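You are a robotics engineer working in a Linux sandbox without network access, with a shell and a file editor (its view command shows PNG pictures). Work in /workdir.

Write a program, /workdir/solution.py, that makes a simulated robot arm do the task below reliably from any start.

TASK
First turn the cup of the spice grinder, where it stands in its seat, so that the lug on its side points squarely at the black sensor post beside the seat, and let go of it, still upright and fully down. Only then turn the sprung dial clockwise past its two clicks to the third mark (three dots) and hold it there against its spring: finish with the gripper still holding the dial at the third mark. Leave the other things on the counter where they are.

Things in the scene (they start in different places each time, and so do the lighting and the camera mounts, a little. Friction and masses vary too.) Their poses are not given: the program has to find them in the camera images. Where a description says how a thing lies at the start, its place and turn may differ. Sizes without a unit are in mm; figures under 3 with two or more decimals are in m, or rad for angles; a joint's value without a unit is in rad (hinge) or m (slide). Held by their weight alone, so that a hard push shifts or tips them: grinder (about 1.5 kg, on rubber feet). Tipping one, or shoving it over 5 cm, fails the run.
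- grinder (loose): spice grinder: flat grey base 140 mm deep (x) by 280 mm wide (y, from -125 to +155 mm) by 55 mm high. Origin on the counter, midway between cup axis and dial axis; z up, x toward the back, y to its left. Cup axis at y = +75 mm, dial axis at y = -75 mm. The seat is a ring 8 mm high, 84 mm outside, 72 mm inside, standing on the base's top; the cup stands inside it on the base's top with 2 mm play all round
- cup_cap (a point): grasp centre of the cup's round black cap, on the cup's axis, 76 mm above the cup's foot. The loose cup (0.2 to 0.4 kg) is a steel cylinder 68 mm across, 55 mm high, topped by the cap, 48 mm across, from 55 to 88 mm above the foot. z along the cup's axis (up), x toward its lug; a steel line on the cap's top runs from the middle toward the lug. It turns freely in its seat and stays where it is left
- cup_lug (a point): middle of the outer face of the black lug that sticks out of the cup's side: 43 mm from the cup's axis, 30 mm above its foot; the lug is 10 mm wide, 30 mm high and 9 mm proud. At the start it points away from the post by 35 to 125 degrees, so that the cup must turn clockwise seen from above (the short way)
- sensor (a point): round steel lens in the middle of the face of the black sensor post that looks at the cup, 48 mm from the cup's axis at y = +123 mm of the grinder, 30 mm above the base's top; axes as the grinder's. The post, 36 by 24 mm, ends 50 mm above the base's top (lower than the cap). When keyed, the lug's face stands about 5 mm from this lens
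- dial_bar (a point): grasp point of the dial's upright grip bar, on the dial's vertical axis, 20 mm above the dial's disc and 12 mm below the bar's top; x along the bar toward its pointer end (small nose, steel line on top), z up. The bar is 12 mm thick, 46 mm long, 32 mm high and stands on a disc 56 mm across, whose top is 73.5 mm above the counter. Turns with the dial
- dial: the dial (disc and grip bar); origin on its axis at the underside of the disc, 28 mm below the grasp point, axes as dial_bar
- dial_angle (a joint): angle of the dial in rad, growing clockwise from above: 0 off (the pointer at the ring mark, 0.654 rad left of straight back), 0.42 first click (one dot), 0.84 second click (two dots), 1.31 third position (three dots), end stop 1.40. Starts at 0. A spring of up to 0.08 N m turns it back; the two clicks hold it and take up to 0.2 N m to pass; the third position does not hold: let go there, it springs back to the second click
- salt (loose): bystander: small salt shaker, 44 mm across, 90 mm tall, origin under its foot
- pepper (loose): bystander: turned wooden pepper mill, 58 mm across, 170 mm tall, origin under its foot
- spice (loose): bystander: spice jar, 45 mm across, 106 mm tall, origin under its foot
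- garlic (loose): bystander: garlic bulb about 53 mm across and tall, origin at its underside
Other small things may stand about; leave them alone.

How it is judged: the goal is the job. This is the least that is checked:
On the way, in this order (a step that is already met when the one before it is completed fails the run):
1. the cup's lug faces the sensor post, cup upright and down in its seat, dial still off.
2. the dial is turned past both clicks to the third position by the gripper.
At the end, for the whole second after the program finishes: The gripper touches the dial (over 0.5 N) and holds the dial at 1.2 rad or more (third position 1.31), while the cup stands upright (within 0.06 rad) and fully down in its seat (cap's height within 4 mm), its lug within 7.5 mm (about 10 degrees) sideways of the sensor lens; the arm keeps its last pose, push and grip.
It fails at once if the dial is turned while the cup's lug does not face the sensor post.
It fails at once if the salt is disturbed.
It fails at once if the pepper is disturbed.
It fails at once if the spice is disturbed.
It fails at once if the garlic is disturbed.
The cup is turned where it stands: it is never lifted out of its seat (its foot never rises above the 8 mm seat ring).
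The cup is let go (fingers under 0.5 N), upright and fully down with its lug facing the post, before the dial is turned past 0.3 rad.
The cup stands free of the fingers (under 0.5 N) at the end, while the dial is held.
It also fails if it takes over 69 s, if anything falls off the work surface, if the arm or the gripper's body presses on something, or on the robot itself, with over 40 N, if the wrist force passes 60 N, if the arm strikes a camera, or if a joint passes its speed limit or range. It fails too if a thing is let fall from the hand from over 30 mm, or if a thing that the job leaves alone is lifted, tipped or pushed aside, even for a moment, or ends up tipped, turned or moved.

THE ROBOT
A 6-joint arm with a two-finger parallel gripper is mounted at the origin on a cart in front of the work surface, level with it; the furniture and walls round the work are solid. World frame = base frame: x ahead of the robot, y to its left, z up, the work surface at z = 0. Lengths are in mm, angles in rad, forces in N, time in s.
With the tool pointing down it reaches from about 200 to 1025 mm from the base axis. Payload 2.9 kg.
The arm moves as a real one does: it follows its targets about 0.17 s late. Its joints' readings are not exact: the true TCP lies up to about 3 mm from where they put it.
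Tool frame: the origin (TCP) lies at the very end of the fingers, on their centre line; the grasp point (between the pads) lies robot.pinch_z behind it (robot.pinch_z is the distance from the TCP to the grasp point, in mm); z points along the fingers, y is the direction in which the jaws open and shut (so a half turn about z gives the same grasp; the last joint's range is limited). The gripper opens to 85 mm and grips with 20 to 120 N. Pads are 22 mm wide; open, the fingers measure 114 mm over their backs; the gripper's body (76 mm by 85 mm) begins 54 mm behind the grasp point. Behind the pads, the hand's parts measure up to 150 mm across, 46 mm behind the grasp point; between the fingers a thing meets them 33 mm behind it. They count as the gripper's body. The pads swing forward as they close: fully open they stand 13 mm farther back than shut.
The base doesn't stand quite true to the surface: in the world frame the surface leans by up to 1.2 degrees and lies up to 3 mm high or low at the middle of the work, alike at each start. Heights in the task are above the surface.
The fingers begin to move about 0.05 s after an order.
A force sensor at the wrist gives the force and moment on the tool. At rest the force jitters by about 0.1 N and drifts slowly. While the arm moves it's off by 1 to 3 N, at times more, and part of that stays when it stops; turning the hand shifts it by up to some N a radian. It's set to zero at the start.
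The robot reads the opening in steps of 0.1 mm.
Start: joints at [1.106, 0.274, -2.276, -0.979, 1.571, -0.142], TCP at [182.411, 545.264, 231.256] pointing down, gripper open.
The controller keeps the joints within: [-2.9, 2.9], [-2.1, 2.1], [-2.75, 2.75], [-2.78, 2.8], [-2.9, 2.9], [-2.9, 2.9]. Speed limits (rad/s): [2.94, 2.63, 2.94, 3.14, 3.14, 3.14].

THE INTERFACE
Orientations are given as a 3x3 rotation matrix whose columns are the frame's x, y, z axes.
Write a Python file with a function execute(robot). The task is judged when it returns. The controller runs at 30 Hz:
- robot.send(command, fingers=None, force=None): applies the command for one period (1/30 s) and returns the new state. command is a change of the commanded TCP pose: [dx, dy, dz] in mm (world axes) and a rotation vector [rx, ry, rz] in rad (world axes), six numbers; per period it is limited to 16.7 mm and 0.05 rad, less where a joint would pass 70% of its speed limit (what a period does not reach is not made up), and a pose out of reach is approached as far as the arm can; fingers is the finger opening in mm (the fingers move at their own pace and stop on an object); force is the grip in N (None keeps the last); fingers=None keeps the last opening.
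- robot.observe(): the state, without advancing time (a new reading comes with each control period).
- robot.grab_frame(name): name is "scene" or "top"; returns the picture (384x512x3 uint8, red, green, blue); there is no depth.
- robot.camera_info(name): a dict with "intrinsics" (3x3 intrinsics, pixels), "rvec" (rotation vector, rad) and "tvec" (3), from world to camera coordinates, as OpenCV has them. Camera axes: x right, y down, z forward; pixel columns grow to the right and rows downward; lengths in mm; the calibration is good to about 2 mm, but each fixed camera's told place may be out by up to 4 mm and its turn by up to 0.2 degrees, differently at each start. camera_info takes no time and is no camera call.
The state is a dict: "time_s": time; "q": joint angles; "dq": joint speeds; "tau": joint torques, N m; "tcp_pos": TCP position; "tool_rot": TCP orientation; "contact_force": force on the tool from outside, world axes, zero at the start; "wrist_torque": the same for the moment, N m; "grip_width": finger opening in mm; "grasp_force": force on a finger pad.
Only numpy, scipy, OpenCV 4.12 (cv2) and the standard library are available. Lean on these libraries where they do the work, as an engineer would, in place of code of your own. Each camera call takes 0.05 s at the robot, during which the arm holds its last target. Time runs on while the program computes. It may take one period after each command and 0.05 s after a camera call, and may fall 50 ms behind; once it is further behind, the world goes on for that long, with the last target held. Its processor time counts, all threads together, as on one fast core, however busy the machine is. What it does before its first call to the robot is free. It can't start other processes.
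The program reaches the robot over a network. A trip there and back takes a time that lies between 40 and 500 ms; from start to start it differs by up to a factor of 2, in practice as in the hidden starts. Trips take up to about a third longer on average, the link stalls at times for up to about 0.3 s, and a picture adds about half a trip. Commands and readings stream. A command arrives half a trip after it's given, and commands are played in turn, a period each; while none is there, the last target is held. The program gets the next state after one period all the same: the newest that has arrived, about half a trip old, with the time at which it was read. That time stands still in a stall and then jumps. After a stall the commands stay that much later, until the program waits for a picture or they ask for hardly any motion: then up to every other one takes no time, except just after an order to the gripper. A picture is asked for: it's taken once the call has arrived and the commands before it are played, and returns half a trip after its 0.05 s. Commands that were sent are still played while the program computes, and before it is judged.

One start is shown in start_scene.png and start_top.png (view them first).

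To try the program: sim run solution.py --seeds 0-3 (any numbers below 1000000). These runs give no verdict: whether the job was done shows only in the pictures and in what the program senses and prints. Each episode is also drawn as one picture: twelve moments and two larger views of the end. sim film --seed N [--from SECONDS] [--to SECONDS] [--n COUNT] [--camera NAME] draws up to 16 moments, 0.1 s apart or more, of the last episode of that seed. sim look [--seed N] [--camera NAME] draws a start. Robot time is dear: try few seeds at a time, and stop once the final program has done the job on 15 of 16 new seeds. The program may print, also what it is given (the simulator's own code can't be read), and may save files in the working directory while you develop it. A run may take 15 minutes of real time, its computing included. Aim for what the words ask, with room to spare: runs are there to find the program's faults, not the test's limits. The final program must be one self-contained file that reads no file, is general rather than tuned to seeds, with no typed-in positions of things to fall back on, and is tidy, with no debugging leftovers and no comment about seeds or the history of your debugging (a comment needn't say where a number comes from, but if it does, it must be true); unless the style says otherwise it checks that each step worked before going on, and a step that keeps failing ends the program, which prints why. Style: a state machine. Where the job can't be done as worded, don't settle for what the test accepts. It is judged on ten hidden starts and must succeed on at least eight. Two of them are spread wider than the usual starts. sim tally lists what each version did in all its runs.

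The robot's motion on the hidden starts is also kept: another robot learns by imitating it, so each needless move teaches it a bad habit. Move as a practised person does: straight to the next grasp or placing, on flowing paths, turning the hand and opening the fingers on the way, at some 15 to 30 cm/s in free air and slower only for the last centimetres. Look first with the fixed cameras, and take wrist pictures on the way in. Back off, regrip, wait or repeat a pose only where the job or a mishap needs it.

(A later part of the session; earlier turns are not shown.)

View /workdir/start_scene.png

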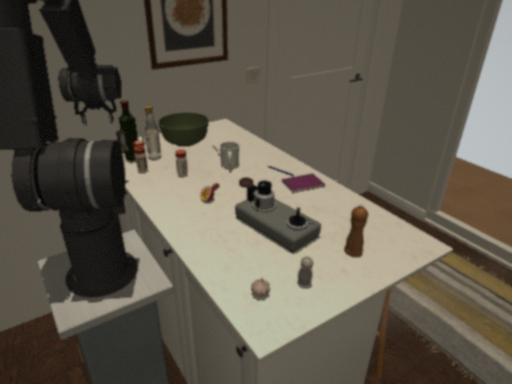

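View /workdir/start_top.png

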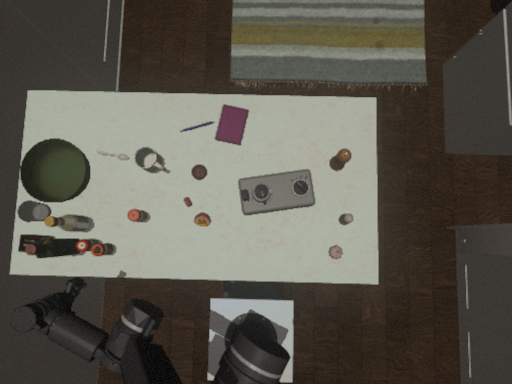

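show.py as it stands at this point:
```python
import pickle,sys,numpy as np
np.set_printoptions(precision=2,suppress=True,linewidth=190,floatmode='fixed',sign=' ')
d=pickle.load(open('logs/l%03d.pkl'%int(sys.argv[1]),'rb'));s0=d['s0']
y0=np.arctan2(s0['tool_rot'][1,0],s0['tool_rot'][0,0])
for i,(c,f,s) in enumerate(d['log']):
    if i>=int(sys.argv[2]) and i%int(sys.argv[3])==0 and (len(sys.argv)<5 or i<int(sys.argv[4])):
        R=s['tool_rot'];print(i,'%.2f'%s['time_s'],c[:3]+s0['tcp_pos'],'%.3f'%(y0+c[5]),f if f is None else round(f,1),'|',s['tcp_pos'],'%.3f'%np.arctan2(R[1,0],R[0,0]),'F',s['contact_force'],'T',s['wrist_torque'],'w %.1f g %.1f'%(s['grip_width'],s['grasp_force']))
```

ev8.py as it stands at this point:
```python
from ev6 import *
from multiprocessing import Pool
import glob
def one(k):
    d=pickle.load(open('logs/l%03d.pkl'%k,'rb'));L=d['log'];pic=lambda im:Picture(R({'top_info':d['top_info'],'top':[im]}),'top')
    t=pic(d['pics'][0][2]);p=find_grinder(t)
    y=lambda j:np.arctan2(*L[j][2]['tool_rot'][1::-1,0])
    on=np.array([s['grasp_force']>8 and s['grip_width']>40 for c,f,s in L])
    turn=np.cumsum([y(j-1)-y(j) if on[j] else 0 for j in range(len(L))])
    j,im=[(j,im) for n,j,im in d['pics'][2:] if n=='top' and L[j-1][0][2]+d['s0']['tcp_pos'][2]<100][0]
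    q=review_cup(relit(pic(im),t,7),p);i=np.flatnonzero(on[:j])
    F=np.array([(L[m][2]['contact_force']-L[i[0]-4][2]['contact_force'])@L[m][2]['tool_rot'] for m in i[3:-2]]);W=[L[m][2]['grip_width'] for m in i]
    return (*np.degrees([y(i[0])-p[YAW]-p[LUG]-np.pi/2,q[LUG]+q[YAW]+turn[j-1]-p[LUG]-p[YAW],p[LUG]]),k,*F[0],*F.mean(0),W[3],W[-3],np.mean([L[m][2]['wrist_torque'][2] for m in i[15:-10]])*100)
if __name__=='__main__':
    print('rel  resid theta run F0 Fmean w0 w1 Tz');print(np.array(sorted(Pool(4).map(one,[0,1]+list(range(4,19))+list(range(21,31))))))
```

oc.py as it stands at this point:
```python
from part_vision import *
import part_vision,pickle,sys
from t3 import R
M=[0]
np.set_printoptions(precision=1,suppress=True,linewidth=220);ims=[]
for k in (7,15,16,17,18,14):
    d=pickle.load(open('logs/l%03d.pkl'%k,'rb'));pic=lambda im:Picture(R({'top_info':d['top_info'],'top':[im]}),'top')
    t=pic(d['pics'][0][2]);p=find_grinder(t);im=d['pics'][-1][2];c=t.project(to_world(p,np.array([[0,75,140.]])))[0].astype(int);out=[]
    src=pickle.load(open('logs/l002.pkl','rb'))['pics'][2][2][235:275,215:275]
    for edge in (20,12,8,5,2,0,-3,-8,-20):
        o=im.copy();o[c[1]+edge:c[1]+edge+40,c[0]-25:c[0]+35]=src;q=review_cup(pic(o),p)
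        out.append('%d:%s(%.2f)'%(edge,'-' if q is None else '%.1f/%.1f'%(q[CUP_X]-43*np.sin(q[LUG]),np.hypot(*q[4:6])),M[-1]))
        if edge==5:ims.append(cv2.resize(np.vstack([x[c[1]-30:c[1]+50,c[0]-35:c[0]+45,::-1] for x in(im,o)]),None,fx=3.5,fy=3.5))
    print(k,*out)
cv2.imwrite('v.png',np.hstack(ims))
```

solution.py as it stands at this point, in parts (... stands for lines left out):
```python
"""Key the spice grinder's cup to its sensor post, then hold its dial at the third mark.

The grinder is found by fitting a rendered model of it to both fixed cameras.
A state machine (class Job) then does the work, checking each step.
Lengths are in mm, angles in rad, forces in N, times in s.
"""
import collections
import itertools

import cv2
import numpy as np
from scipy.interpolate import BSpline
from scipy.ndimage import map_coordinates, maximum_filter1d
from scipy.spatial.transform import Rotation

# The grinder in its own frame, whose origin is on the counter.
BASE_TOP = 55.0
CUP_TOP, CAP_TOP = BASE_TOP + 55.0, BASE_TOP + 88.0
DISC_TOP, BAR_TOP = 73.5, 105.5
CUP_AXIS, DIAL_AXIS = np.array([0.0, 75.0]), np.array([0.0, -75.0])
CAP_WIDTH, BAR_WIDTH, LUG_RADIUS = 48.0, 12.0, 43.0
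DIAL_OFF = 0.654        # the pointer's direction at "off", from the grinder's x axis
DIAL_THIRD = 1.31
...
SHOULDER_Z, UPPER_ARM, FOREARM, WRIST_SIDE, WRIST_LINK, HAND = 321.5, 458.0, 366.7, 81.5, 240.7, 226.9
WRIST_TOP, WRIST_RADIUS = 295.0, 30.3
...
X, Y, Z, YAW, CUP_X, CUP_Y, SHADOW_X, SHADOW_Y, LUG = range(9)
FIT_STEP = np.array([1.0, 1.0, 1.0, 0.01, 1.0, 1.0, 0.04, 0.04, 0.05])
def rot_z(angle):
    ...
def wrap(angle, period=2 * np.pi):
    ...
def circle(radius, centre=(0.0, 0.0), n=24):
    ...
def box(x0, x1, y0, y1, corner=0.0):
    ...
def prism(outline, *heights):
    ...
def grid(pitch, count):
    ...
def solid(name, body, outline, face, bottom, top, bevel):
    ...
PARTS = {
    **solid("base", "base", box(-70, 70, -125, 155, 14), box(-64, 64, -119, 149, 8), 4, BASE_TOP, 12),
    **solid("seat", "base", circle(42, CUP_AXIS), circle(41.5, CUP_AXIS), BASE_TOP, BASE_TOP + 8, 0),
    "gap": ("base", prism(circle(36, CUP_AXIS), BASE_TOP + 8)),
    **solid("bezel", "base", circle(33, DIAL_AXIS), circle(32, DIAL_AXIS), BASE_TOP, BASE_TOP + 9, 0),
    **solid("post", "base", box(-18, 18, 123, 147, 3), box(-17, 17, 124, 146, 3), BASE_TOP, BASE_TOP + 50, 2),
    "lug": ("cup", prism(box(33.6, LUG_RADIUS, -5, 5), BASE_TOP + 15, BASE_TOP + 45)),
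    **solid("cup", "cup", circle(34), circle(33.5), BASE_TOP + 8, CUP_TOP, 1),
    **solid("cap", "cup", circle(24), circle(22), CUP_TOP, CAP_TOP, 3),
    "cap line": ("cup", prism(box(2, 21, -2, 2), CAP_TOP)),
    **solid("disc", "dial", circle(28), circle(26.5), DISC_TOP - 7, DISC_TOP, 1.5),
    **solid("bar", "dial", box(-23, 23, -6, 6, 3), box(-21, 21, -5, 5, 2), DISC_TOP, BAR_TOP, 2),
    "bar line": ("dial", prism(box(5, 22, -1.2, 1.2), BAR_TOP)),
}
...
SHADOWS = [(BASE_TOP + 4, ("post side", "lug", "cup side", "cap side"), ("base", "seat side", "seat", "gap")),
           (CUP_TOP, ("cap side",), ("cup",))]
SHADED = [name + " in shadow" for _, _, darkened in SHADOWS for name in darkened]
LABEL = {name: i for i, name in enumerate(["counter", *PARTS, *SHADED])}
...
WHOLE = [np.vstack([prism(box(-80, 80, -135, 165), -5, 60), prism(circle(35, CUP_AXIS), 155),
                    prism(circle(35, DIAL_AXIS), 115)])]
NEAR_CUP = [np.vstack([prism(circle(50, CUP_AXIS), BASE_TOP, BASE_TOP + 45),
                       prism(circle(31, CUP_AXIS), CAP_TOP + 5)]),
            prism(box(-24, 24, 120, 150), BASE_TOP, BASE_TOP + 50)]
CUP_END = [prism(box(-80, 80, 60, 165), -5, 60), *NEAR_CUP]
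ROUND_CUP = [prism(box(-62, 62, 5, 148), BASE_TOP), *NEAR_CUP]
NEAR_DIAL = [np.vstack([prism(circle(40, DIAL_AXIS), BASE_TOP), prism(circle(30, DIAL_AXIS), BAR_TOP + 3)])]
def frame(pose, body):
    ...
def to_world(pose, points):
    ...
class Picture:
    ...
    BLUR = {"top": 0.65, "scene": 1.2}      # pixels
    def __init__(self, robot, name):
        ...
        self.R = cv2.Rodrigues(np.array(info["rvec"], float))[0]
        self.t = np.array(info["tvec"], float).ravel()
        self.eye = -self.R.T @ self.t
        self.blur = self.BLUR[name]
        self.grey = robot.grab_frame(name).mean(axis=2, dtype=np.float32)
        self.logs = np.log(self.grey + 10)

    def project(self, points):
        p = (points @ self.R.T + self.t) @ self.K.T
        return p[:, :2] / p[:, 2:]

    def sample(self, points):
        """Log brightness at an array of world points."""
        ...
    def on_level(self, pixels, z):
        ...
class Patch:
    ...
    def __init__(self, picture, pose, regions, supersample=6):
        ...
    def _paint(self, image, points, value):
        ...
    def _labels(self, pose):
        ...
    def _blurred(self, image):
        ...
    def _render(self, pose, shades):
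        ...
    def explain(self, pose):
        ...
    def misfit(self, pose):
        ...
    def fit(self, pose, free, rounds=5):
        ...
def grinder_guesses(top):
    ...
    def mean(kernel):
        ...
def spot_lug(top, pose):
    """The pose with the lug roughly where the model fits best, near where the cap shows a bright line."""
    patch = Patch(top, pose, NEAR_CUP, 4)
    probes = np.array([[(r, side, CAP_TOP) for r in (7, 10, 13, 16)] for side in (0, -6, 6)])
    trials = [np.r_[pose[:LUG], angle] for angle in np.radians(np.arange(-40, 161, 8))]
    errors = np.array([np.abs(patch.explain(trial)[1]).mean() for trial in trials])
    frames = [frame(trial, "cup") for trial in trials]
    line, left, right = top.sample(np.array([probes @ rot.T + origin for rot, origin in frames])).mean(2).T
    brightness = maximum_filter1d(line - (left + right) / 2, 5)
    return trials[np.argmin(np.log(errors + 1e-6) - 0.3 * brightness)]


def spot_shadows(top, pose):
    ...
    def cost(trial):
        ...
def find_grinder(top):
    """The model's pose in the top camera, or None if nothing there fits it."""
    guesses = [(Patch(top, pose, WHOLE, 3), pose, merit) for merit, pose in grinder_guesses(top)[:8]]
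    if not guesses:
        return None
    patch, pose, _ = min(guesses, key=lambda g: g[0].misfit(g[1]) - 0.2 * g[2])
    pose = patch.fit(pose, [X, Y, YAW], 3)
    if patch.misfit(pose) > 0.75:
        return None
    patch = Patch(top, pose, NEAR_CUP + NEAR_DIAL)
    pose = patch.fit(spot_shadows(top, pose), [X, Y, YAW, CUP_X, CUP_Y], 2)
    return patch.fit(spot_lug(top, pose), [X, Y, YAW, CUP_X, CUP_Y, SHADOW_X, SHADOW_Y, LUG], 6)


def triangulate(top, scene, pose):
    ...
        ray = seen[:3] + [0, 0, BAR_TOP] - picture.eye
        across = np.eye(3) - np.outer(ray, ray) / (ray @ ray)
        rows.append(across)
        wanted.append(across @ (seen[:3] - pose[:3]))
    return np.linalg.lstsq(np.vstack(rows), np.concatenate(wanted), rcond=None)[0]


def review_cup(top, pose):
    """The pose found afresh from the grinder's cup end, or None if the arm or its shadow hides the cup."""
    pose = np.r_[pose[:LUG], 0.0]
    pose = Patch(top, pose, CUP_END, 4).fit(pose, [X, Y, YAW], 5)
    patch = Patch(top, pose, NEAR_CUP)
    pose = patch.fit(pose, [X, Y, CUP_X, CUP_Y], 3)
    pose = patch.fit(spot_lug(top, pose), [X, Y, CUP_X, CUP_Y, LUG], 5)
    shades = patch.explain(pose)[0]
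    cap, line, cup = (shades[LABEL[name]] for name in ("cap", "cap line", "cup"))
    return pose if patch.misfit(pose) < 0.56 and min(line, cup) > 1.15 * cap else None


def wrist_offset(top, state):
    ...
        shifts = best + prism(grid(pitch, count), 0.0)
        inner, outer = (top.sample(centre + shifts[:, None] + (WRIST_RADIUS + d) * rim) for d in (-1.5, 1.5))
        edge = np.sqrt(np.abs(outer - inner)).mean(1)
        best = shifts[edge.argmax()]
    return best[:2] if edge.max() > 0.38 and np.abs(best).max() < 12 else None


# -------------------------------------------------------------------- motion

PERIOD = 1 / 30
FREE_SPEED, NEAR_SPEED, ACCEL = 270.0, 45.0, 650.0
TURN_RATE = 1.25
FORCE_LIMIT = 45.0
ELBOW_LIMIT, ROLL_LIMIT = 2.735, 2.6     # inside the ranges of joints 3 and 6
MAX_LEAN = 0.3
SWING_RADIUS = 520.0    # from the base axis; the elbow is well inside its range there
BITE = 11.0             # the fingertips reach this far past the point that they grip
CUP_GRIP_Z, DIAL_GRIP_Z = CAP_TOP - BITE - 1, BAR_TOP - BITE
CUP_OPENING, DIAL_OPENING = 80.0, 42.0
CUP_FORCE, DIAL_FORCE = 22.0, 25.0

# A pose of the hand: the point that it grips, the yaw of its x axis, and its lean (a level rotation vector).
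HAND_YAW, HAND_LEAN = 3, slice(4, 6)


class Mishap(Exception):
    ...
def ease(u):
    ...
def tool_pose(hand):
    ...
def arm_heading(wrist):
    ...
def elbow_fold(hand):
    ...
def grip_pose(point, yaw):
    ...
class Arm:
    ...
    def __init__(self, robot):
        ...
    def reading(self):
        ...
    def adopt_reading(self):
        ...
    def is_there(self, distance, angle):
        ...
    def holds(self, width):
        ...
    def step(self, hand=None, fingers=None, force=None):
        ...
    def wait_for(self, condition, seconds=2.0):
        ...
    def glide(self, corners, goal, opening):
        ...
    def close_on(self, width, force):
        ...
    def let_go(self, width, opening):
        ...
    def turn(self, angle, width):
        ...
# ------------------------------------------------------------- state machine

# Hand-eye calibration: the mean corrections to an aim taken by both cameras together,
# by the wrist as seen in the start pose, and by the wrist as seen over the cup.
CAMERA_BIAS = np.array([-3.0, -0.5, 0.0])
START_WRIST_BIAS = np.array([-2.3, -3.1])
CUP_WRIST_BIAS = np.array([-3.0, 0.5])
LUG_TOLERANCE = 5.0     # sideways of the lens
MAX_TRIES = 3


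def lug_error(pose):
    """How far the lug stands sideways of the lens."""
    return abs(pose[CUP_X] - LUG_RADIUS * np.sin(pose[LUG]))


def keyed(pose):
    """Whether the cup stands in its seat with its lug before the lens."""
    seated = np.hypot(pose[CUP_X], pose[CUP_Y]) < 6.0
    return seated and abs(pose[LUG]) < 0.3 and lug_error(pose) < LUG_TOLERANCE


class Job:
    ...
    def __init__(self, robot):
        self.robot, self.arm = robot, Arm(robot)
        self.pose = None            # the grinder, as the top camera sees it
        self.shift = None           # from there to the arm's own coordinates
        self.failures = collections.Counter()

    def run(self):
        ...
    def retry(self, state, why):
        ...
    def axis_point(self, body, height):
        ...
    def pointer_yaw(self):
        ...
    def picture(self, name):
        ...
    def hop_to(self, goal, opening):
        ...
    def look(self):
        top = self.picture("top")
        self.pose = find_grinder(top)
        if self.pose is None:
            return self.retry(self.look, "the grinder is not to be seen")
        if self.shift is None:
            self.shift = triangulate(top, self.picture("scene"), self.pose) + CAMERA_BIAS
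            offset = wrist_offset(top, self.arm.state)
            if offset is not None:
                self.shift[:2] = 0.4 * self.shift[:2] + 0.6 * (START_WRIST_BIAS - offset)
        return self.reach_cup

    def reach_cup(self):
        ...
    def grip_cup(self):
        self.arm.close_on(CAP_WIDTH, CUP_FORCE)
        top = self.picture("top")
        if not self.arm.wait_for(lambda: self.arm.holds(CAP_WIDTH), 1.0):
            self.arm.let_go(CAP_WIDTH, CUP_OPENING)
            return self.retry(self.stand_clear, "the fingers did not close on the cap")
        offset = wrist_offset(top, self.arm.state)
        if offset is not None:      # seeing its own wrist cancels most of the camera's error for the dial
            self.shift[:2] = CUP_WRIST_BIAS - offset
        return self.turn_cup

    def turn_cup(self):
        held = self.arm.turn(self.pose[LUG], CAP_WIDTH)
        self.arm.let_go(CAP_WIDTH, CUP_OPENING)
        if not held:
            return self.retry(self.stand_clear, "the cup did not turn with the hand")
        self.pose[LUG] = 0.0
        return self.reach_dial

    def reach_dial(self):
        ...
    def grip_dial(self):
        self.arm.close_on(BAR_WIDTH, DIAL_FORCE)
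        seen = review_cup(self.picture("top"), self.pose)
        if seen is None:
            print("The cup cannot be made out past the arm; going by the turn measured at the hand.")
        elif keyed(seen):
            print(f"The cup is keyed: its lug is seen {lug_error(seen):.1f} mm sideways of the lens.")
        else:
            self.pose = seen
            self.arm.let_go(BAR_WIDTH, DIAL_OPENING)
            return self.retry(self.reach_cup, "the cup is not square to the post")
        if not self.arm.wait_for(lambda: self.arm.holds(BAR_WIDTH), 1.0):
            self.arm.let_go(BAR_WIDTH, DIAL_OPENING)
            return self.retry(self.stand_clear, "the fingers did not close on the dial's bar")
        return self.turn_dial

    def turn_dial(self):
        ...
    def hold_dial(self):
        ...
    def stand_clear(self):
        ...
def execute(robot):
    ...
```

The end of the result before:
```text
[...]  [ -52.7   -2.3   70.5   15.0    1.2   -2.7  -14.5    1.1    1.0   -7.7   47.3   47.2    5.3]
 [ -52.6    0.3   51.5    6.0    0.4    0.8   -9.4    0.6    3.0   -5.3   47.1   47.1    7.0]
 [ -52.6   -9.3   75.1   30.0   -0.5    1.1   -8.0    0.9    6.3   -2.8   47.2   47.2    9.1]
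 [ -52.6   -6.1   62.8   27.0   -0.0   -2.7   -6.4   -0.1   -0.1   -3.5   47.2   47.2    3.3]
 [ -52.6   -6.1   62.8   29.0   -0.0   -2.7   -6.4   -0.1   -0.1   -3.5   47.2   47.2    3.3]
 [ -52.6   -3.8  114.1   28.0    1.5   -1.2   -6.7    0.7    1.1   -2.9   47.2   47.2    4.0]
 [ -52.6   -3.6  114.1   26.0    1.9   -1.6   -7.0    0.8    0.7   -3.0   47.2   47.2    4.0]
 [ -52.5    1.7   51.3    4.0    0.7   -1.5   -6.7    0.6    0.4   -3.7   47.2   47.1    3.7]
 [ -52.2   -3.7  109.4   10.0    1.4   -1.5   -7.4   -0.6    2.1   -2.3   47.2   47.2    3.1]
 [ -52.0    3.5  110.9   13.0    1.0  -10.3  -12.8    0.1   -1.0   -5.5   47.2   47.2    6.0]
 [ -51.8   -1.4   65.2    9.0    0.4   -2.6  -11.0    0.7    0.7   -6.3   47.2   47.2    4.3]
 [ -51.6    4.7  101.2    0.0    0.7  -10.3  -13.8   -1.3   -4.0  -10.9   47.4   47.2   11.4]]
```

```bash
cd /workdir; python3 - <<'E'
s=open('solution.py').read()
s=s.replace("        if seen is None:\n","        return None\n        if seen is None:\n").replace('22.0, 25.0','50.0, 25.0')
open('d3.py','w').write(s+open('logwrap.py').read())
E
for s in 104 207 0; do sim run d3.py --seeds $s | grep -v 'printed\|drawn'; done; sed -i 's/\[0,1\]+list(range(4,19))+list(range(21,31))/list(map(int,sys.argv[1:]))/; s/^import glob/import sys/' ev8.py; python3 ev8.py 31 32 33; python3 show.py 30 95 4 190 | cut -d'|' -f2
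```

```text
seed 104: ran (11.18 s, 0.56 s of it while the program computed)
  peaks (forces smoothed over 0.04 s; joint_speed as a share of its limit): {'wrist_N': 11.59, 'joint_speed': 0.38}
    log 31
1 run
seed 207: ran (10.92 s, 0.6 s of it while the program computed)
  peaks (forces smoothed over 0.04 s; joint_speed as a share of its limit): {'wrist_N': 11.23, 'joint_speed': 0.38}
    log 32
1 run
seed 0: ran (12.33 s, 0.54 s of it while the program computed)
  peaks (forces smoothed over 0.04 s; joint_speed as a share of its limit): {'wrist_N': 17.06, 'joint_speed': 0.39}
    log 33
1 run
rel  resid theta run F0 Fmean w0 w1 Tz
[[-52.6  -6.9  75.1  31.0   0.5  -1.3 -10.2   1.3   5.3  -4.0  46.5  46.4   9.9]
 [-52.6  -4.2  62.8  32.0  -0.1  -2.3  -7.2  -0.1   0.1  -5.3  46.4  46.4   4.2]
 [-52.6  -5.8 101.2  33.0   0.5  -0.9  -3.5   1.2   1.3  -8.5  46.4  46.4   5.2]]
 [ 573.51   59.07  126.55] 1.705 F [ 0.83 -0.05 -0.38] T [ 0.01  0.01  0.02] w 79.9 g 0.0
 [ 574.09   59.05  121.30] 1.706 F [-0.59  0.91 -0.50] T [ 0.02  0.00 -0.00] w 79.9 g 0.0
 [ 575.71   58.99  121.10] 1.707 F [-0.24  0.12 -0.10] T [ 0.01 -0.01  0.00] w 73.4 g 0.0
 [ 576.00   58.98  120.81] 1.707 F [-0.01  0.14 -0.01] T [-0.00  0.00 -0.01] w 60.8 g 0.0
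 [ 576.83   58.94  120.69] 1.707 F [ 1.33  0.08  8.01] T [-0.03 -0.03 -0.03] w 47.2 g 23.6
 [ 576.83   58.94  120.69] 1.707 F [ 1.29 -0.04  7.88] T [-0.03 -0.04  0.00] w 47.2 g 23.6
 [ 576.84   58.94  120.70] 1.700 F [ 2.26 -0.78  7.63] T [-0.16 -0.12  0.05] w 47.2 g 23.6
 [ 576.86   58.92  120.72] 1.648 F [ 1.86 -2.37  9.89] T [-0.59 -0.29  0.12] w 47.2 g 23.7
 [ 576.87   58.92  120.73] 1.560 F [ 2.84 -2.57  7.82] T [-0.42 -0.83  0.12] w 47.2 g 23.6
 [ 577.01   58.92  120.87] 1.440 F [ 7.99 -0.94  2.24] T [-0.22 -1.74  0.14] w 47.2 g 23.3
 [ 577.10   58.91  120.95] 1.298 F [ 8.25 -1.76 -0.67] T [-0.44 -2.01  0.08] w 47.2 g 23.2
 [ 577.08   58.90  120.94] 1.142 F [ 6.13 -3.70 -0.42] T [-0.65 -1.76  0.10] w 47.2 g 23.1
 [ 577.20   58.89  121.06] 0.982 F [10.25 -1.89  0.18] T [-0.81 -2.15  0.10] w 47.2 g 23.2
 [ 577.20   58.88  121.07] 0.825 F [ 6.09 -2.30 -2.07] T [-0.93 -1.58  0.05] w 47.2 g 23.0
 [ 577.20   58.88  121.07] 0.682 F [ 6.57 -4.29 -1.86] T [-1.03 -1.50  0.06] w 47.2 g 23.1
 [ 577.25   58.86  121.12] 0.562 F [ 6.64 -5.03  2.35] T [-1.33 -1.83  0.11] w 47.2 g 23.4
 [ 577.34   58.86  121.22] 0.474 F [ 7.63 -5.40  1.62] T [-1.24 -1.64  0.09] w 47.2 g 23.3
 [ 577.35   58.84  121.23] 0.426 F [ 6.87 -6.69  2.20] T [-1.65 -1.76  0.10] w 47.2 g 23.4
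 [ 577.35   58.84  121.22] 0.410 F [ 7.28 -7.31  2.33] T [-1.81 -1.76  0.09] w 47.2 g 23.4
 [ 577.23   58.93  121.14] 0.405 F [-0.28  0.68  0.25] T [ 0.00  0.03 -0.01] w 56.7 g 0.0
 [ 577.01   58.94  120.48] 0.400 F [-0.51 -0.16 -0.01] T [ 0.00  0.01 -0.02] w 75.5 g 0.0
 [ 576.86   58.94  120.08] 0.398 F [-0.53 -0.27  0.16] T [-0.01  0.03  0.00] w 79.9 g 0.0
 [ 574.23   59.04  118.89] 0.397 F [-0.20 -0.15 -1.95] T [ 0.01 -0.01  0.01] w 79.9 g 0.0
 [ 572.11   58.24  131.18] 0.396 F [-1.50  1.71 -2.64] T [ 0.02 -0.01 -0.01] w 79.9 g 0.0
```

```bash
cd /workdir; python3 - <<'E'
s=open('solution.py').read()
def rep(a,b):
    global s
    assert a in s,a
    s=s.replace(a,b)
rep('maximum_filter1d\n','maximum_filter1d, median_filter\n')
rep('''    def project(self''','''    def relight(self, earlier, centre):
        """Divide out, round a world point, the shadows that have fallen since the earlier picture."""
        u, v = self.project(centre[None])[0].astype(int)
        window = np.s_[max(v - 50, 0):v + 50, max(u - 50, 0):u + 50]
        self.logs[window] -= median_filter(self.logs[window] - earlier.logs[window], 7)
        self.grey = np.exp(self.logs) - 10

    def project(self''')
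rep('''def review_cup(top, pose):
    """The pose found afresh from the grinder's cup end, or None if the arm or its shadow hides the cup."""
''','''def review_cup(top, earlier, pose):
    """The pose found afresh from the grinder's cup end, or None if the arm hides the cup."""
    top.relight(earlier, frame(pose, "cup")[1] + [0, 0, CUP_TOP])
''')
rep('''    cap, line, cup = (shades[LABEL[name]] for name in ("cap", "cap line", "cup"))
    return pose if patch.misfit(pose) < 0.56 and min(line, cup) > 1.15 * cap else None''','''    return pose if patch.misfit(pose) < 0.45 and shades[LABEL["cap line"]] > 1.2 * shades[LABEL["cap"]] else None''')
rep('review_cup(self.picture("top"), self.pose)','review_cup(self.picture("top"), self.clear_view, self.pose)')
rep('''        top = self.picture("top")
        self.pose = find_grinder(top)''','''        top = self.clear_view = self.picture("top")
        self.pose = find_grinder(top)''')
rep('''        self.pose = None  ''','''        self.clear_view = None      # the top picture with the arm out of the way
        self.pose = None  ''')
rep('22.0, 25.0','40.0, 25.0')
rep('LUG_TOLERANCE =','CUP_LEAD = 0.025        # share of a turn by which the cup runs ahead of the hand, on average\nLUG_TOLERANCE =')
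rep('self.arm.turn(self.pose[LUG], CAP','self.arm.turn((1 - CUP_LEAD) * self.pose[LUG], CAP')
rep('''    """How far the lug stands sideways of the lens."""
    return abs(pose[CUP_X] - LUG_RADIUS * np.sin(pose[LUG]))''','''    """How far the lug stands sideways of the lens; positive when turned past it."""
    return pose[CUP_X] - LUG_RADIUS * np.sin(pose[LUG])''')
rep('lug_error(pose) < LUG','abs(lug_error(pose)) < LUG')
rep('{lug_error(seen):.1f}','{lug_error(seen):+.1f}')
rep('''            self.pose = seen
''','''            print(f"The lug is seen {lug_error(seen):+.1f} mm sideways of the lens.")
            self.pose = seen
''')
open('solution.py','w').write(s)
open('part_vision.py','w').write(s[:s.index('# -------------------------------------------------------------------- motion')].replace("    return pose if patch.misfit(pose) < 0.45","    print(0,0,patch.misfit(pose))\n    return pose if patch.misfit(pose) < 0.45"))
s=open('oc.py').read()
rep('M=[0]','M=[];part_vision.print=lambda *a:M.append(a[2])');rep('review_cup(pic(o),p)','review_cup(pic(o),t,p)');rep('(7,15,16,17,18,14)','(7,15,16,17,18,14,26,27)')
open('oc.py','w').write(s)
E
python3 oc.py
```

```text
7 20:0.3/1.8(0.20) 12:0.4/1.8(0.25) 8:0.7/1.5(0.30) 5:0.1/1.4(0.33) 2:1.1/2.2(0.33) 0:-0.0/2.1(0.36) -3:1.5/1.3(0.39) -8:-(0.46) -20:0.4/1.6(0.41)
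15 20:2.6/1.3(0.26) 12:2.4/1.3(0.27) 8:1.9/1.0(0.34) 5:1.6/1.4(0.39) 2:-(0.45) 0:-6.4/0.5(0.43) -3:0.5/0.7(0.43) -8:-(0.44) -20:-32.0/0.4(0.39)
16 20:-0.0/2.0(0.30) 12:0.2/1.8(0.34) 8:0.7/1.8(0.40) 5:-3.2/1.9(0.36) 2:-2.3/1.9(0.36) 0:4.8/2.3(0.40) -3:-(0.46) -8:-(0.48) -20:-(0.41)
17 20:-3.7/0.8(0.28) 12:-3.5/1.3(0.32) 8:-5.7/0.9(0.43) 5:-3.0/1.2(0.44) 2:-4.8/1.0(0.43) 0:-(0.45) -3:-(0.48) -8:-(0.52) -20:-(0.39)
18 20:-2.2/0.7(0.31) 12:-3.4/1.3(0.40) 8:-(0.47) 5:-(0.49) 2:-(0.50) 0:-(0.51) -3:-(0.51) -8:-(0.50) -20:-37.5/3.7(0.39)
14 20:-2.6/1.0(0.23) 12:-2.3/0.9(0.28) 8:-2.6/1.6(0.35) 5:-2.1/0.3(0.39) 2:-1.6/1.0(0.41) 0:-(0.47) -3:-(0.50) -8:-(0.52) -20:-30.6/1.0(0.43)
26 20:2.3/2.1(0.33) 12:2.1/1.9(0.41) 8:-(0.49) 5:-(0.50) 2:-(0.50) 0:-(0.51) -3:-(0.51) -8:-(0.52) -20:-(0.43)
27 20:5.1/1.7(0.30) 12:5.8/2.2(0.34) 8:5.1/2.6(0.36) 5:4.5/1.4(0.41) 2:7.9/1.5(0.38) 0:8.1/1.4(0.40) -3:-(0.40) -8:-30.8/1.7(0.40) -20:-16.6/3.1(0.35)
```

```bash
cd /workdir; python3 - <<'E'
s=open('solution.py').read()
def rep(a,b):
    global s
    assert a in s,a
    s=s.replace(a,b)
a=s.index('    def relight');b=s.index('    def project(self')
s=s[:a]+'''    def relit(self, earlier, centre):
        """A copy in which, round a world point, shadows that were not in the earlier picture are divided out."""
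        u, v = self.project(centre[None])[0].astype(int)
        window = np.s_[max(v - 50, 0):v + 50, max(u - 50, 0):u + 50]
        other = copy.deepcopy(self)
        other.logs[window] -= median_filter(self.logs[window] - earlier.logs[window], 7)
        other.grey = np.exp(other.logs) - 10
        return other

'''+s[b:]
rep('import collections\n','import collections\nimport copy\n')
rep('def review_cup(top,','def review_cup(picture,')
rep('    top.relight(earlier,','    top = picture.relit(earlier,')
rep('''    return pose if patch.misfit(pose) < 0.45 and shades''','''    in_view = patch.misfit(pose) < 0.39 and Patch(picture, pose, NEAR_CUP).misfit(pose) < 0.66
    return pose if in_view and shades''')
open('solution.py','w').write(s)
open('part_vision.py','w').write(s[:s.index('# -------------------------------------------------------------------- motion')].replace("    in_view =","    print(0,0,Patch(picture, pose, NEAR_CUP).misfit(pose))\n    in_view ="))
E
python3 oc.py; sim run solution.py --seeds 300-307 | grep -v 'printed\|drawn'
```

```text
7 20:0.3/1.8(0.20) 12:0.4/1.8(0.50) 8:0.7/1.5(0.60) 5:0.1/1.4(0.61) 2:-(0.69) 0:-(0.72) -3:-(0.72) -8:-(0.78) -20:-(0.75)
15 20:2.6/1.3(0.49) 12:2.4/1.3(0.51) 8:1.9/1.0(0.58) 5:-(0.61) 2:-(0.69) 0:-(0.70) -3:-(0.69) -8:-(0.68) -20:-(0.76)
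16 20:-0.0/2.0(0.29) 12:0.2/1.8(0.47) 8:-(0.56) 5:-3.2/1.9(0.58) 2:-2.3/1.9(0.65) 0:-(0.73) -3:-(0.75) -8:-(0.88) -20:-(0.85)
17 20:-3.7/0.8(0.25) 12:-3.5/1.3(0.49) 8:-(0.60) 5:-(0.65) 2:-(0.73) 0:-(0.75) -3:-(0.79) -8:-(0.87) -20:-(0.77)
18 20:-2.2/0.7(0.50) 12:-(0.62) 8:-(0.80) 5:-(0.87) 2:-(0.86) 0:-(0.86) -3:-(0.85) -8:-(0.83) -20:-(0.72)
14 20:-2.6/1.0(0.22) 12:-2.3/0.9(0.31) 8:-2.6/1.6(0.39) 5:-(0.47) 2:-(0.57) 0:-(0.65) -3:-(0.74) -8:-(0.83) -20:-(0.87)
26 20:2.3/2.1(0.59) 12:-(0.68) 8:-(0.78) 5:-(0.82) 2:-(0.81) 0:-(0.81) -3:-(0.80) -8:-(0.68) -20:-(0.70)
27 20:5.1/1.7(0.58) 12:5.8/2.2(0.60) 8:5.1/2.6(0.62) 5:-(0.66) 2:-(0.74) 0:-(0.77) -3:-(0.82) -8:-(0.72) -20:-16.6/3.1(0.64)
seed 300: ran (13.2 s, 0.53 s of it while the program computed)
  peaks (forces smoothed over 0.04 s; joint_speed as a share of its limit): {'wrist_N': 13.44, 'joint_speed': 0.42}
    The cup is keyed: its lug is seen -0.6 mm sideways of the lens.
    Done: holding the dial at 1.30 rad.
seed 301: ran (12.36 s, 0.57 s of it while the program computed)
  peaks (forces smoothed over 0.04 s; joint_speed as a share of its limit): {'wrist_N': 18.38, 'joint_speed': 0.38}
    The cup is keyed: its lug is seen +0.9 mm sideways of the lens.
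    Done: holding the dial at 1.30 rad.
seed 302: ran (13.78 s, 0.6 s of it while the program computed)
  peaks (forces smoothed over 0.04 s; joint_speed as a share of its limit): {'wrist_N': 15.24, 'joint_speed': 0.49}
    The cup is keyed: its lug is seen -2.6 mm sideways of the lens.
    Done: holding the dial at 1.30 rad.
seed 303: ran (13.79 s, 0.51 s of it while the program computed)
  peaks (forces smoothed over 0.04 s; joint_speed as a share of its limit): {'wrist_N': 19.43, 'joint_speed': 0.46}
    The cup is keyed: its lug is seen -0.3 mm sideways of the lens.
    Done: holding the dial at 1.30 rad.
seed 304: ran (11.94 s, 0.59 s of it while the program computed)
  peaks (forces smoothed over 0.04 s; joint_speed as a share of its limit): {'wrist_N': 13.02, 'joint_speed': 0.38}
    The cup is keyed: its lug is seen -2.1 mm sideways of the lens.
    Done: holding the dial at 1.30 rad.
seed 305: ran (12.18 s, 0.54 s of it while the program computed)
  peaks (forces smoothed over 0.04 s; joint_speed as a share of its limit): {'wrist_N': 14.51, 'joint_speed': 0.42}
    The cup is keyed: its lug is seen -2.7 mm sideways of the lens.
    Done: holding the dial at 1.30 rad.
seed 306: ran (13.02 s, 0.53 s of it while the program computed)
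  peaks (forces smoothed over 0.04 s; joint_speed as a share of its limit): {'wrist_N': 15.94, 'joint_speed': 0.38}
    The cup is keyed: its lug is seen -1.7 mm sideways of the lens.
    Done: holding the dial at 1.30 rad.
seed 307: ran (13.27 s, 0.53 s of it while the program computed)
  peaks (forces smoothed over 0.04 s; joint_speed as a share of its limit): {'wrist_N': 17.27, 'joint_speed': 0.56}
    The cup is keyed: its lug is seen -3.1 mm sideways of the lens.
    Done: holding the dial at 1.30 rad.
8 run
```

```bash
cd /workdir; sed -i '/^CUP_LEAD/d; s/(1 - CUP_LEAD) \* //' solution.py; awk 'length>120' solution.py; sim run solution.py --seeds 400-407 | grep -v 'printed\|drawn'; sim run solution.py --seeds 408-415 | grep -v 'printed\|drawn'; sim tally | tail -4; ls pics | grep '_4[01][0-9].png'
```

```text
seed 400: ran (12.62 s, 0.53 s of it while the program computed)
  peaks (forces smoothed over 0.04 s; joint_speed as a share of its limit): {'wrist_N': 18.34, 'joint_speed': 0.39}
    The cup is keyed: its lug is seen +2.8 mm sideways of the lens.
    Done: holding the dial at 1.30 rad.
seed 401: ran (13.27 s, 0.39 s of it while the program computed)
  peaks (forces smoothed over 0.04 s; joint_speed as a share of its limit): {'wrist_N': 21.66, 'joint_speed': 0.43}
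    The cup is keyed: its lug is seen -2.1 mm sideways of the lens.
    Done: holding the dial at 1.30 rad.
seed 402: ran (13.39 s, 0.46 s of it while the program computed)
  peaks (forces smoothed over 0.04 s; joint_speed as a share of its limit): {'wrist_N': 14.73, 'joint_speed': 0.4}
    The cup is keyed: its lug is seen +3.7 mm sideways of the lens.
    Done: holding the dial at 1.30 rad.
seed 403: ran (13.18 s, 0.53 s of it while the program computed)
  peaks (forces smoothed over 0.04 s; joint_speed as a share of its limit): {'wrist_N': 12.03, 'joint_speed': 0.54}
    The cup is keyed: its lug is seen +3.8 mm sideways of the lens.
    Done: holding the dial at 1.30 rad.
seed 404: ran (12.22 s, 0.7 s of it while the program computed)
  peaks (forces smoothed over 0.04 s; joint_speed as a share of its limit): {'wrist_N': 24.38, 'joint_speed': 0.42}
    The cup is keyed: its lug is seen +4.0 mm sideways of the lens.
    Done: holding the dial at 1.30 rad.
seed 405: ran (12.6 s, 0.37 s of it while the program computed)
  peaks (forces smoothed over 0.04 s; joint_speed as a share of its limit): {'wrist_N': 12.17, 'joint_speed': 0.44}
    The cup is keyed: its lug is seen +0.4 mm sideways of the lens.
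    Done: holding the dial at 1.30 rad.
seed 406: ran (13.83 s, 0.32 s of it while the program computed)
  peaks (forces smoothed over 0.04 s; joint_speed as a share of its limit): {'wrist_N': 13.09, 'joint_speed': 0.44}
    The cup is keyed: its lug is seen +0.4 mm sideways of the lens.
    Done: holding the dial at 1.30 rad.
seed 407: ran (14.36 s, 0.86 s of it while the program computed)
  peaks (forces smoothed over 0.04 s; joint_speed as a share of its limit): {'wrist_N': 10.48, 'joint_speed': 0.4}
    The cup is keyed: its lug is seen -1.1 mm sideways of the lens.
    Done: holding the dial at 1.30 rad.
8 run
seed 408: ran (13.33 s, 0.52 s of it while the program computed)
  peaks (forces smoothed over 0.04 s; joint_speed as a share of its limit): {'wrist_N': 12.53, 'joint_speed': 0.39}
    The cup is keyed: its lug is seen +1.2 mm sideways of the lens.
    Done: holding the dial at 1.30 rad.
seed 409: ran (13.64 s, 0.47 s of it while the program computed)
  peaks (forces smoothed over 0.04 s; joint_speed as a share of its limit): {'wrist_N': 13.8, 'joint_speed': 0.52}
    The cup is keyed: its lug is seen -0.8 mm sideways of the lens.
    Done: holding the dial at 1.30 rad.
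seed 410: ran (12.53 s, 0.63 s of it while the program computed)
  peaks (forces smoothed over 0.04 s; joint_speed as a share of its limit): {'wrist_N': 20.03, 'joint_speed': 0.38}
    The cup is keyed: its lug is seen -1.4 mm sideways of the lens.
    Done: holding the dial at 1.30 rad.
seed 411: ran (13.13 s, 0.55 s of it while the program computed)
  peaks (forces smoothed over 0.04 s; joint_speed as a share of its limit): {'wrist_N': 20.55, 'joint_speed': 0.55}
    The cup cannot be made out past the arm; going by the turn measured at the hand.
    Done: holding the dial at 1.30 rad.
seed 412: ran (12.55 s, 0.37 s of it while the program computed)
  peaks (forces smoothed over 0.04 s; joint_speed as a share of its limit): {'wrist_N': 13.77, 'joint_speed': 0.38}
    The cup is keyed: its lug is seen +0.2 mm sideways of the lens.
    Done: holding the dial at 1.30 rad.
seed 413: ran (13.0 s, 0.5 s of it while the program computed)
  peaks (forces smoothed over 0.04 s; joint_speed as a share of its limit): {'wrist_N': 18.43, 'joint_speed': 0.38}
    The cup is keyed: its lug is seen -0.8 mm sideways of the lens.
    Done: holding the dial at 1.30 rad.
seed 414: ran (12.97 s, 0.73 s of it while the program computed)
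  peaks (forces smoothed over 0.04 s; joint_speed as a share of its limit): {'wrist_N': 15.79, 'joint_speed': 0.42}
    The cup is keyed: its lug is seen +1.4 mm sideways of the lens.
    Done: holding the dial at 1.30 rad.
seed 415: ran (14.22 s, 0.68 s of it while the program computed)
  peaks (forces smoothed over 0.04 s; joint_speed as a share of its limit): {'wrist_N': 16.99, 'joint_speed': 0.54}
    The cup is keyed: its lug is seen +1.5 mm sideways of the lens.
    Done: holding the dial at 1.30 rad.
8 run
version 17, d3.py: 3 runs, on seeds 104,206-207; peak wrist force 12 N, highest fall 0 mm, largest shift of a thing to be left alone 1 mm
version 18, d3.py: 3 runs, on seeds 0,104,207; peak wrist force 17 N, highest fall 0 mm, largest shift of a thing to be left alone 1 mm
version 19, solution.py: 8 runs, on seeds 300-307; peak wrist force 19 N, highest fall 0 mm, largest shift of a thing to be left alone 1 mm
version 20, solution.py as it stands: 16 runs, on seeds 400-415; peak wrist force 24 N, highest fall 0 mm, largest shift of a thing to be left alone 1 mm
film_86_400.png
film_86_401.png
film_86_402.png
film_86_403.png
film_86_404.png
film_86_405.png
film_86_406.png
film_86_407.png
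film_94_408.png
film_94_409.png
film_94_410.png
film_94_411.png
film_94_412.png
film_94_413.png
film_94_414.png
film_94_415.png
```

```bash
cd /workdir; python3 - <<'E'
import cv2,glob,numpy as np
ims=[]
for f in sorted(glob.glob('pics/film_*_4[01][0-9].png'),key=lambda f:f[-7:]):
    v=cv2.resize(cv2.convertScaleAbs(cv2.imread(f)[675+150:675+290,190:370],alpha=1.3),None,fx=2.7,fy=2.7,interpolation=cv2.INTER_CUBIC)
    cv2.putText(v,f[-7:-4],(5,22),0,.8,(0,0,255),2);ims.append(v)
cv2.imwrite('v.png',np.vstack([np.hstack(ims[i:i+4]) for i in range(0,16,4)]))
E
sim tally | cut -c1-170; grep -n "seed\|print(" solution.py
```

View /workdir/v.png

View /workdir/pics/film_94_411.png

```text
versions 1-8: 35 runs
version 9, dev.py: 4 runs, on seeds 29,36,72,75; peak wrist force 22 N, highest fall 0 mm, largest shift of a thing to be left alone 1 mm
version 10, d1.py: 1 runs, on seeds 29; peak wrist force 52 N, highest fall 0 mm, largest shift of a thing to be left alone 0 mm
version 11, d2.py: 1 runs, on seeds 8; peak wrist force 17 N, highest fall 0 mm, largest shift of a thing to be left alone 0 mm
version 12, d1.py: 2 runs, on seeds 29,75; peak wrist force 24 N, highest fall 0 mm, largest shift of a thing to be left alone 0 mm
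version 13, solution.py: 8 runs, on seeds 100-107; peak wrist force 34 N, highest fall 0 mm, largest shift of a thing to be left alone 1 mm
version 14, dev.py: 3 runs, on seeds 102,104,107; peak wrist force 20 N, highest fall 0 mm, largest shift of a thing to be left alone 1 mm
version 15, solution.py: 8 runs, on seeds 200-207; peak wrist force 20 N, highest fall 0 mm, largest shift of a thing to be left alone 1 mm
version 16, dev.py: 2 runs, on seeds 206-207; peak wrist force 11 N, highest fall 0 mm, largest shift of a thing to be left alone 0 mm
version 17, d3.py: 3 runs, on seeds 104,206-207; peak wrist force 12 N, highest fall 0 mm, largest shift of a thing to be left alone 1 mm
version 18, d3.py: 3 runs, on seeds 0,104,207; peak wrist force 17 N, highest fall 0 mm, largest shift of a thing to be left alone 1 mm
version 19, solution.py: 8 runs, on seeds 300-307; peak wrist force 19 N, highest fall 0 mm, largest shift of a thing to be left alone 1 mm
version 20, solution.py as it stands: 16 runs, on seeds 400-415; peak wrist force 24 N, highest fall 0 mm, largest shift of a thing to be left alone 1 mm
539:            print(f"Stopped in {state.__name__}: {mishap}.")
545:        print(f"Trying again: {why}.")
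627:            print("The cup cannot be made out past the arm; going by the turn measured at the hand.")
629:            print(f"The cup is keyed: its lug is seen {lug_error(seen):+.1f} mm sideways of the lens.")
631:            print(f"The lug is seen {lug_error(seen):+.1f} mm sideways of the lens.")
650:        print(f"Done: holding the dial at {angle:.2f} rad.")
```

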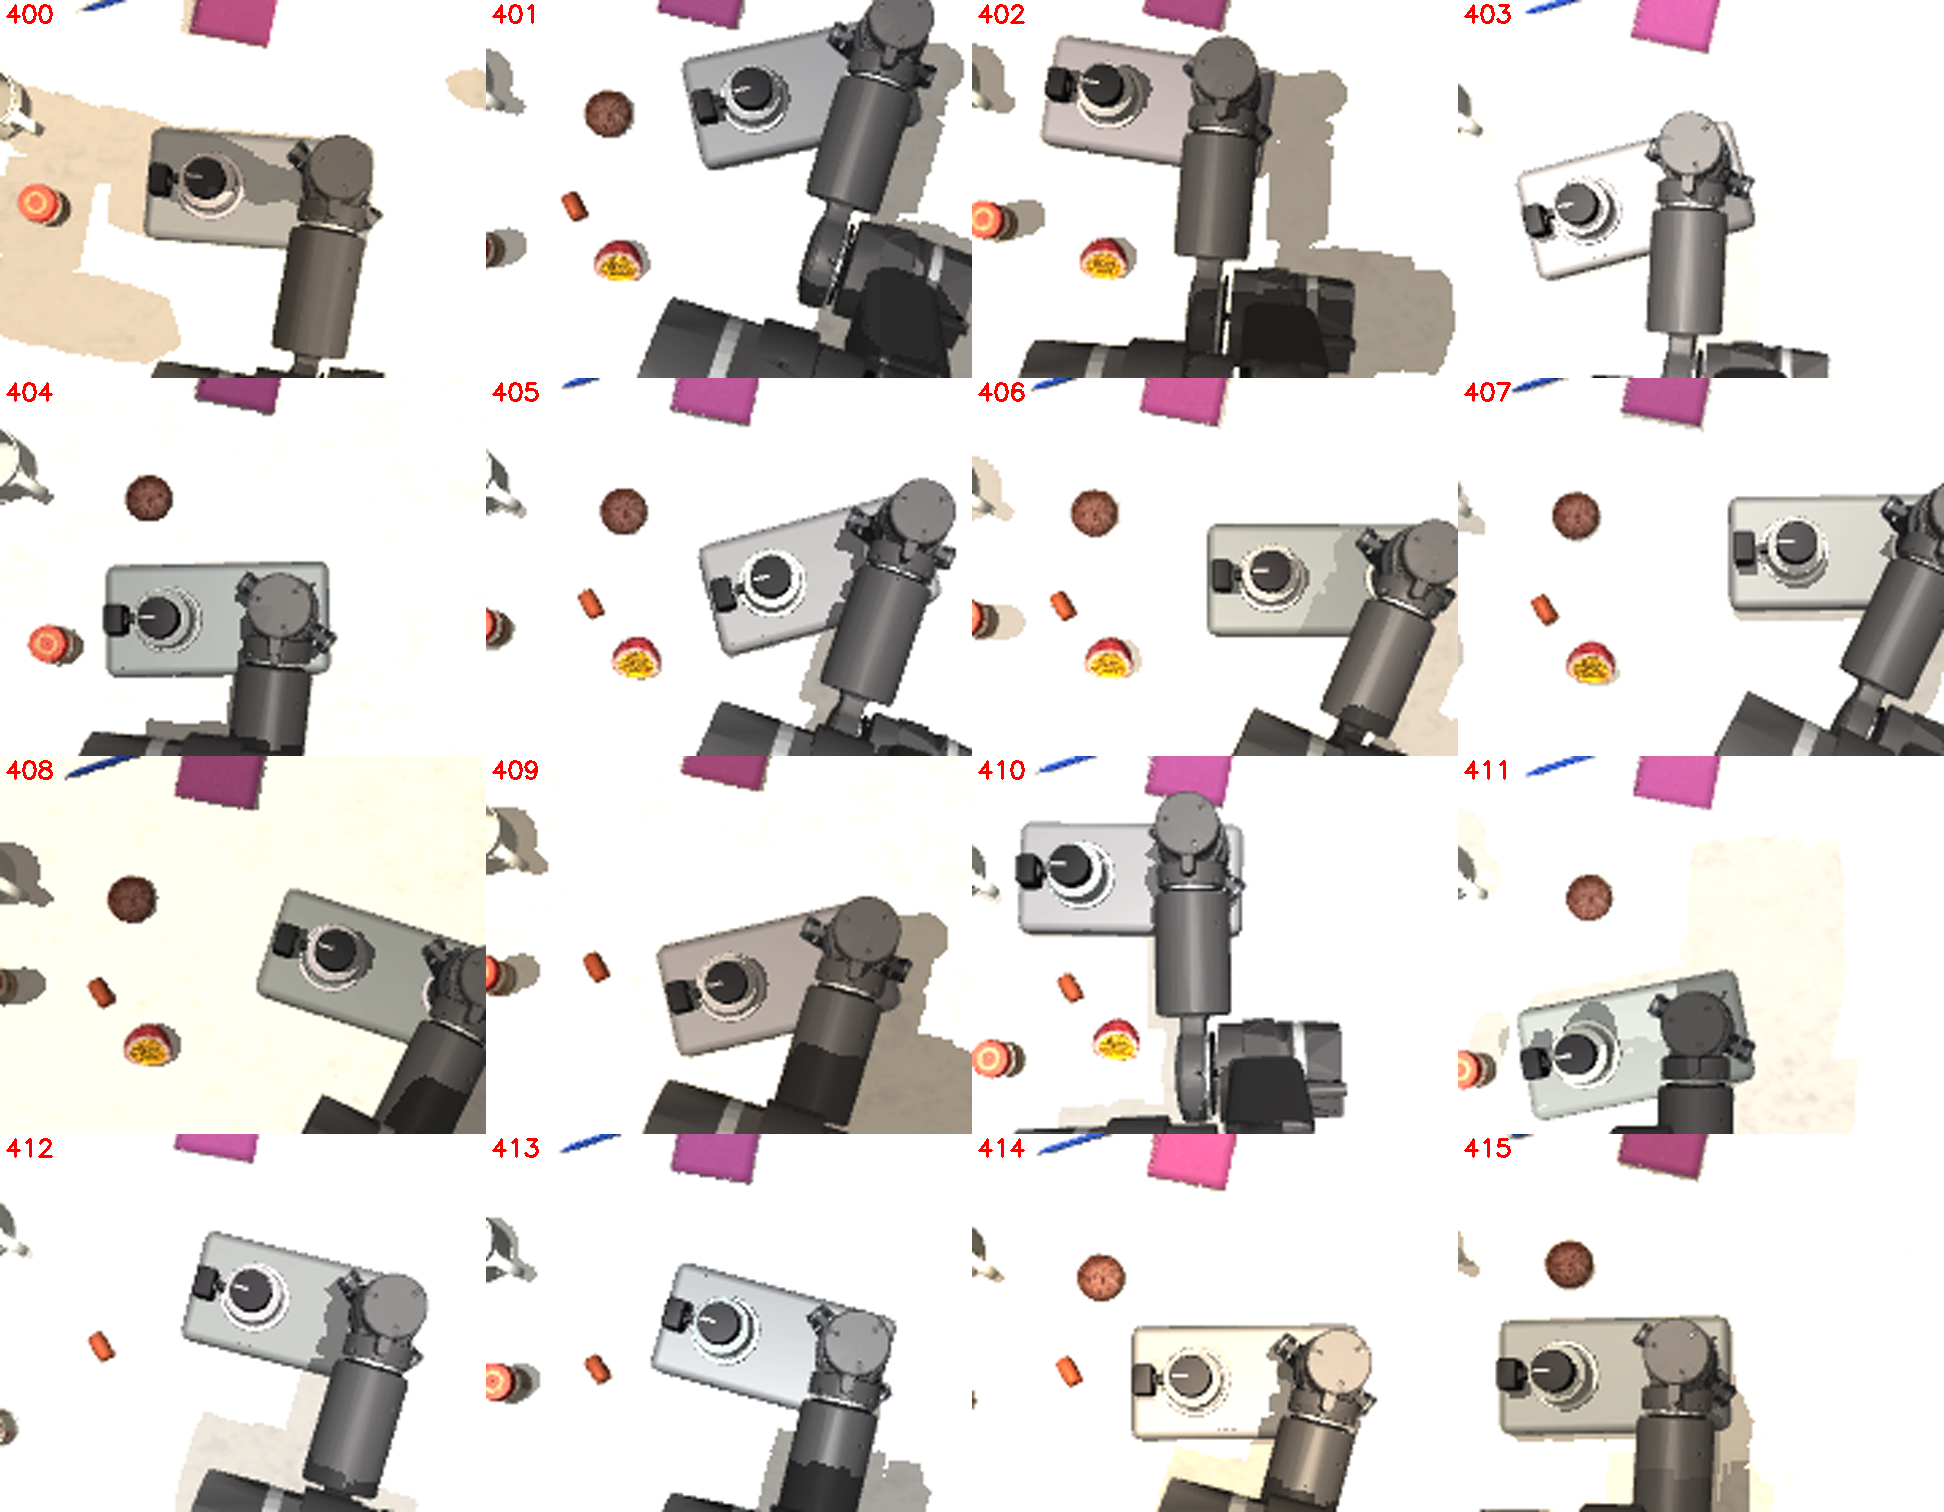

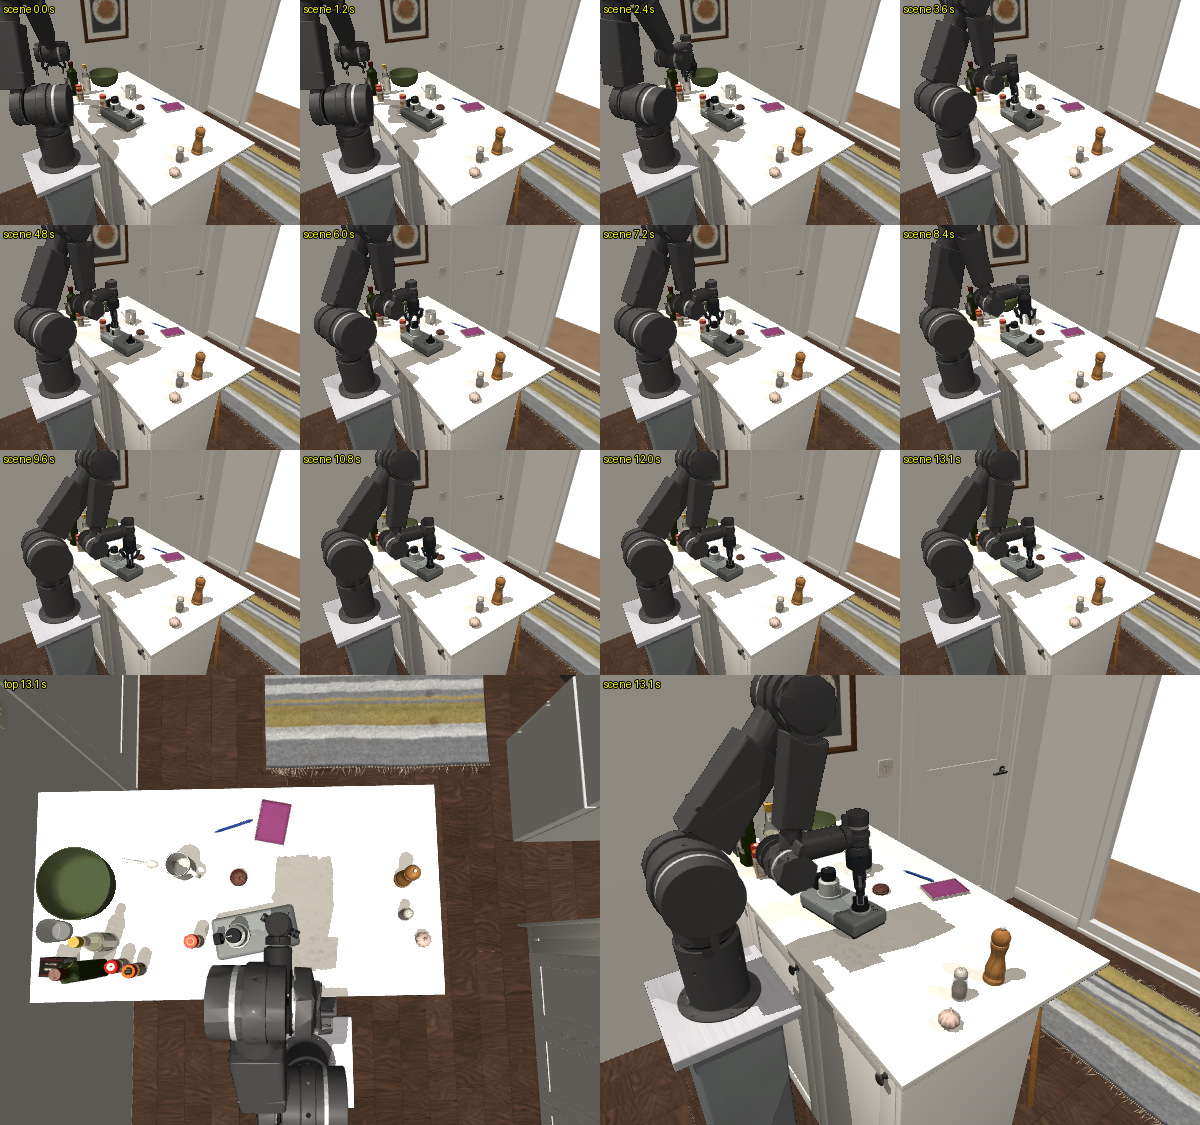

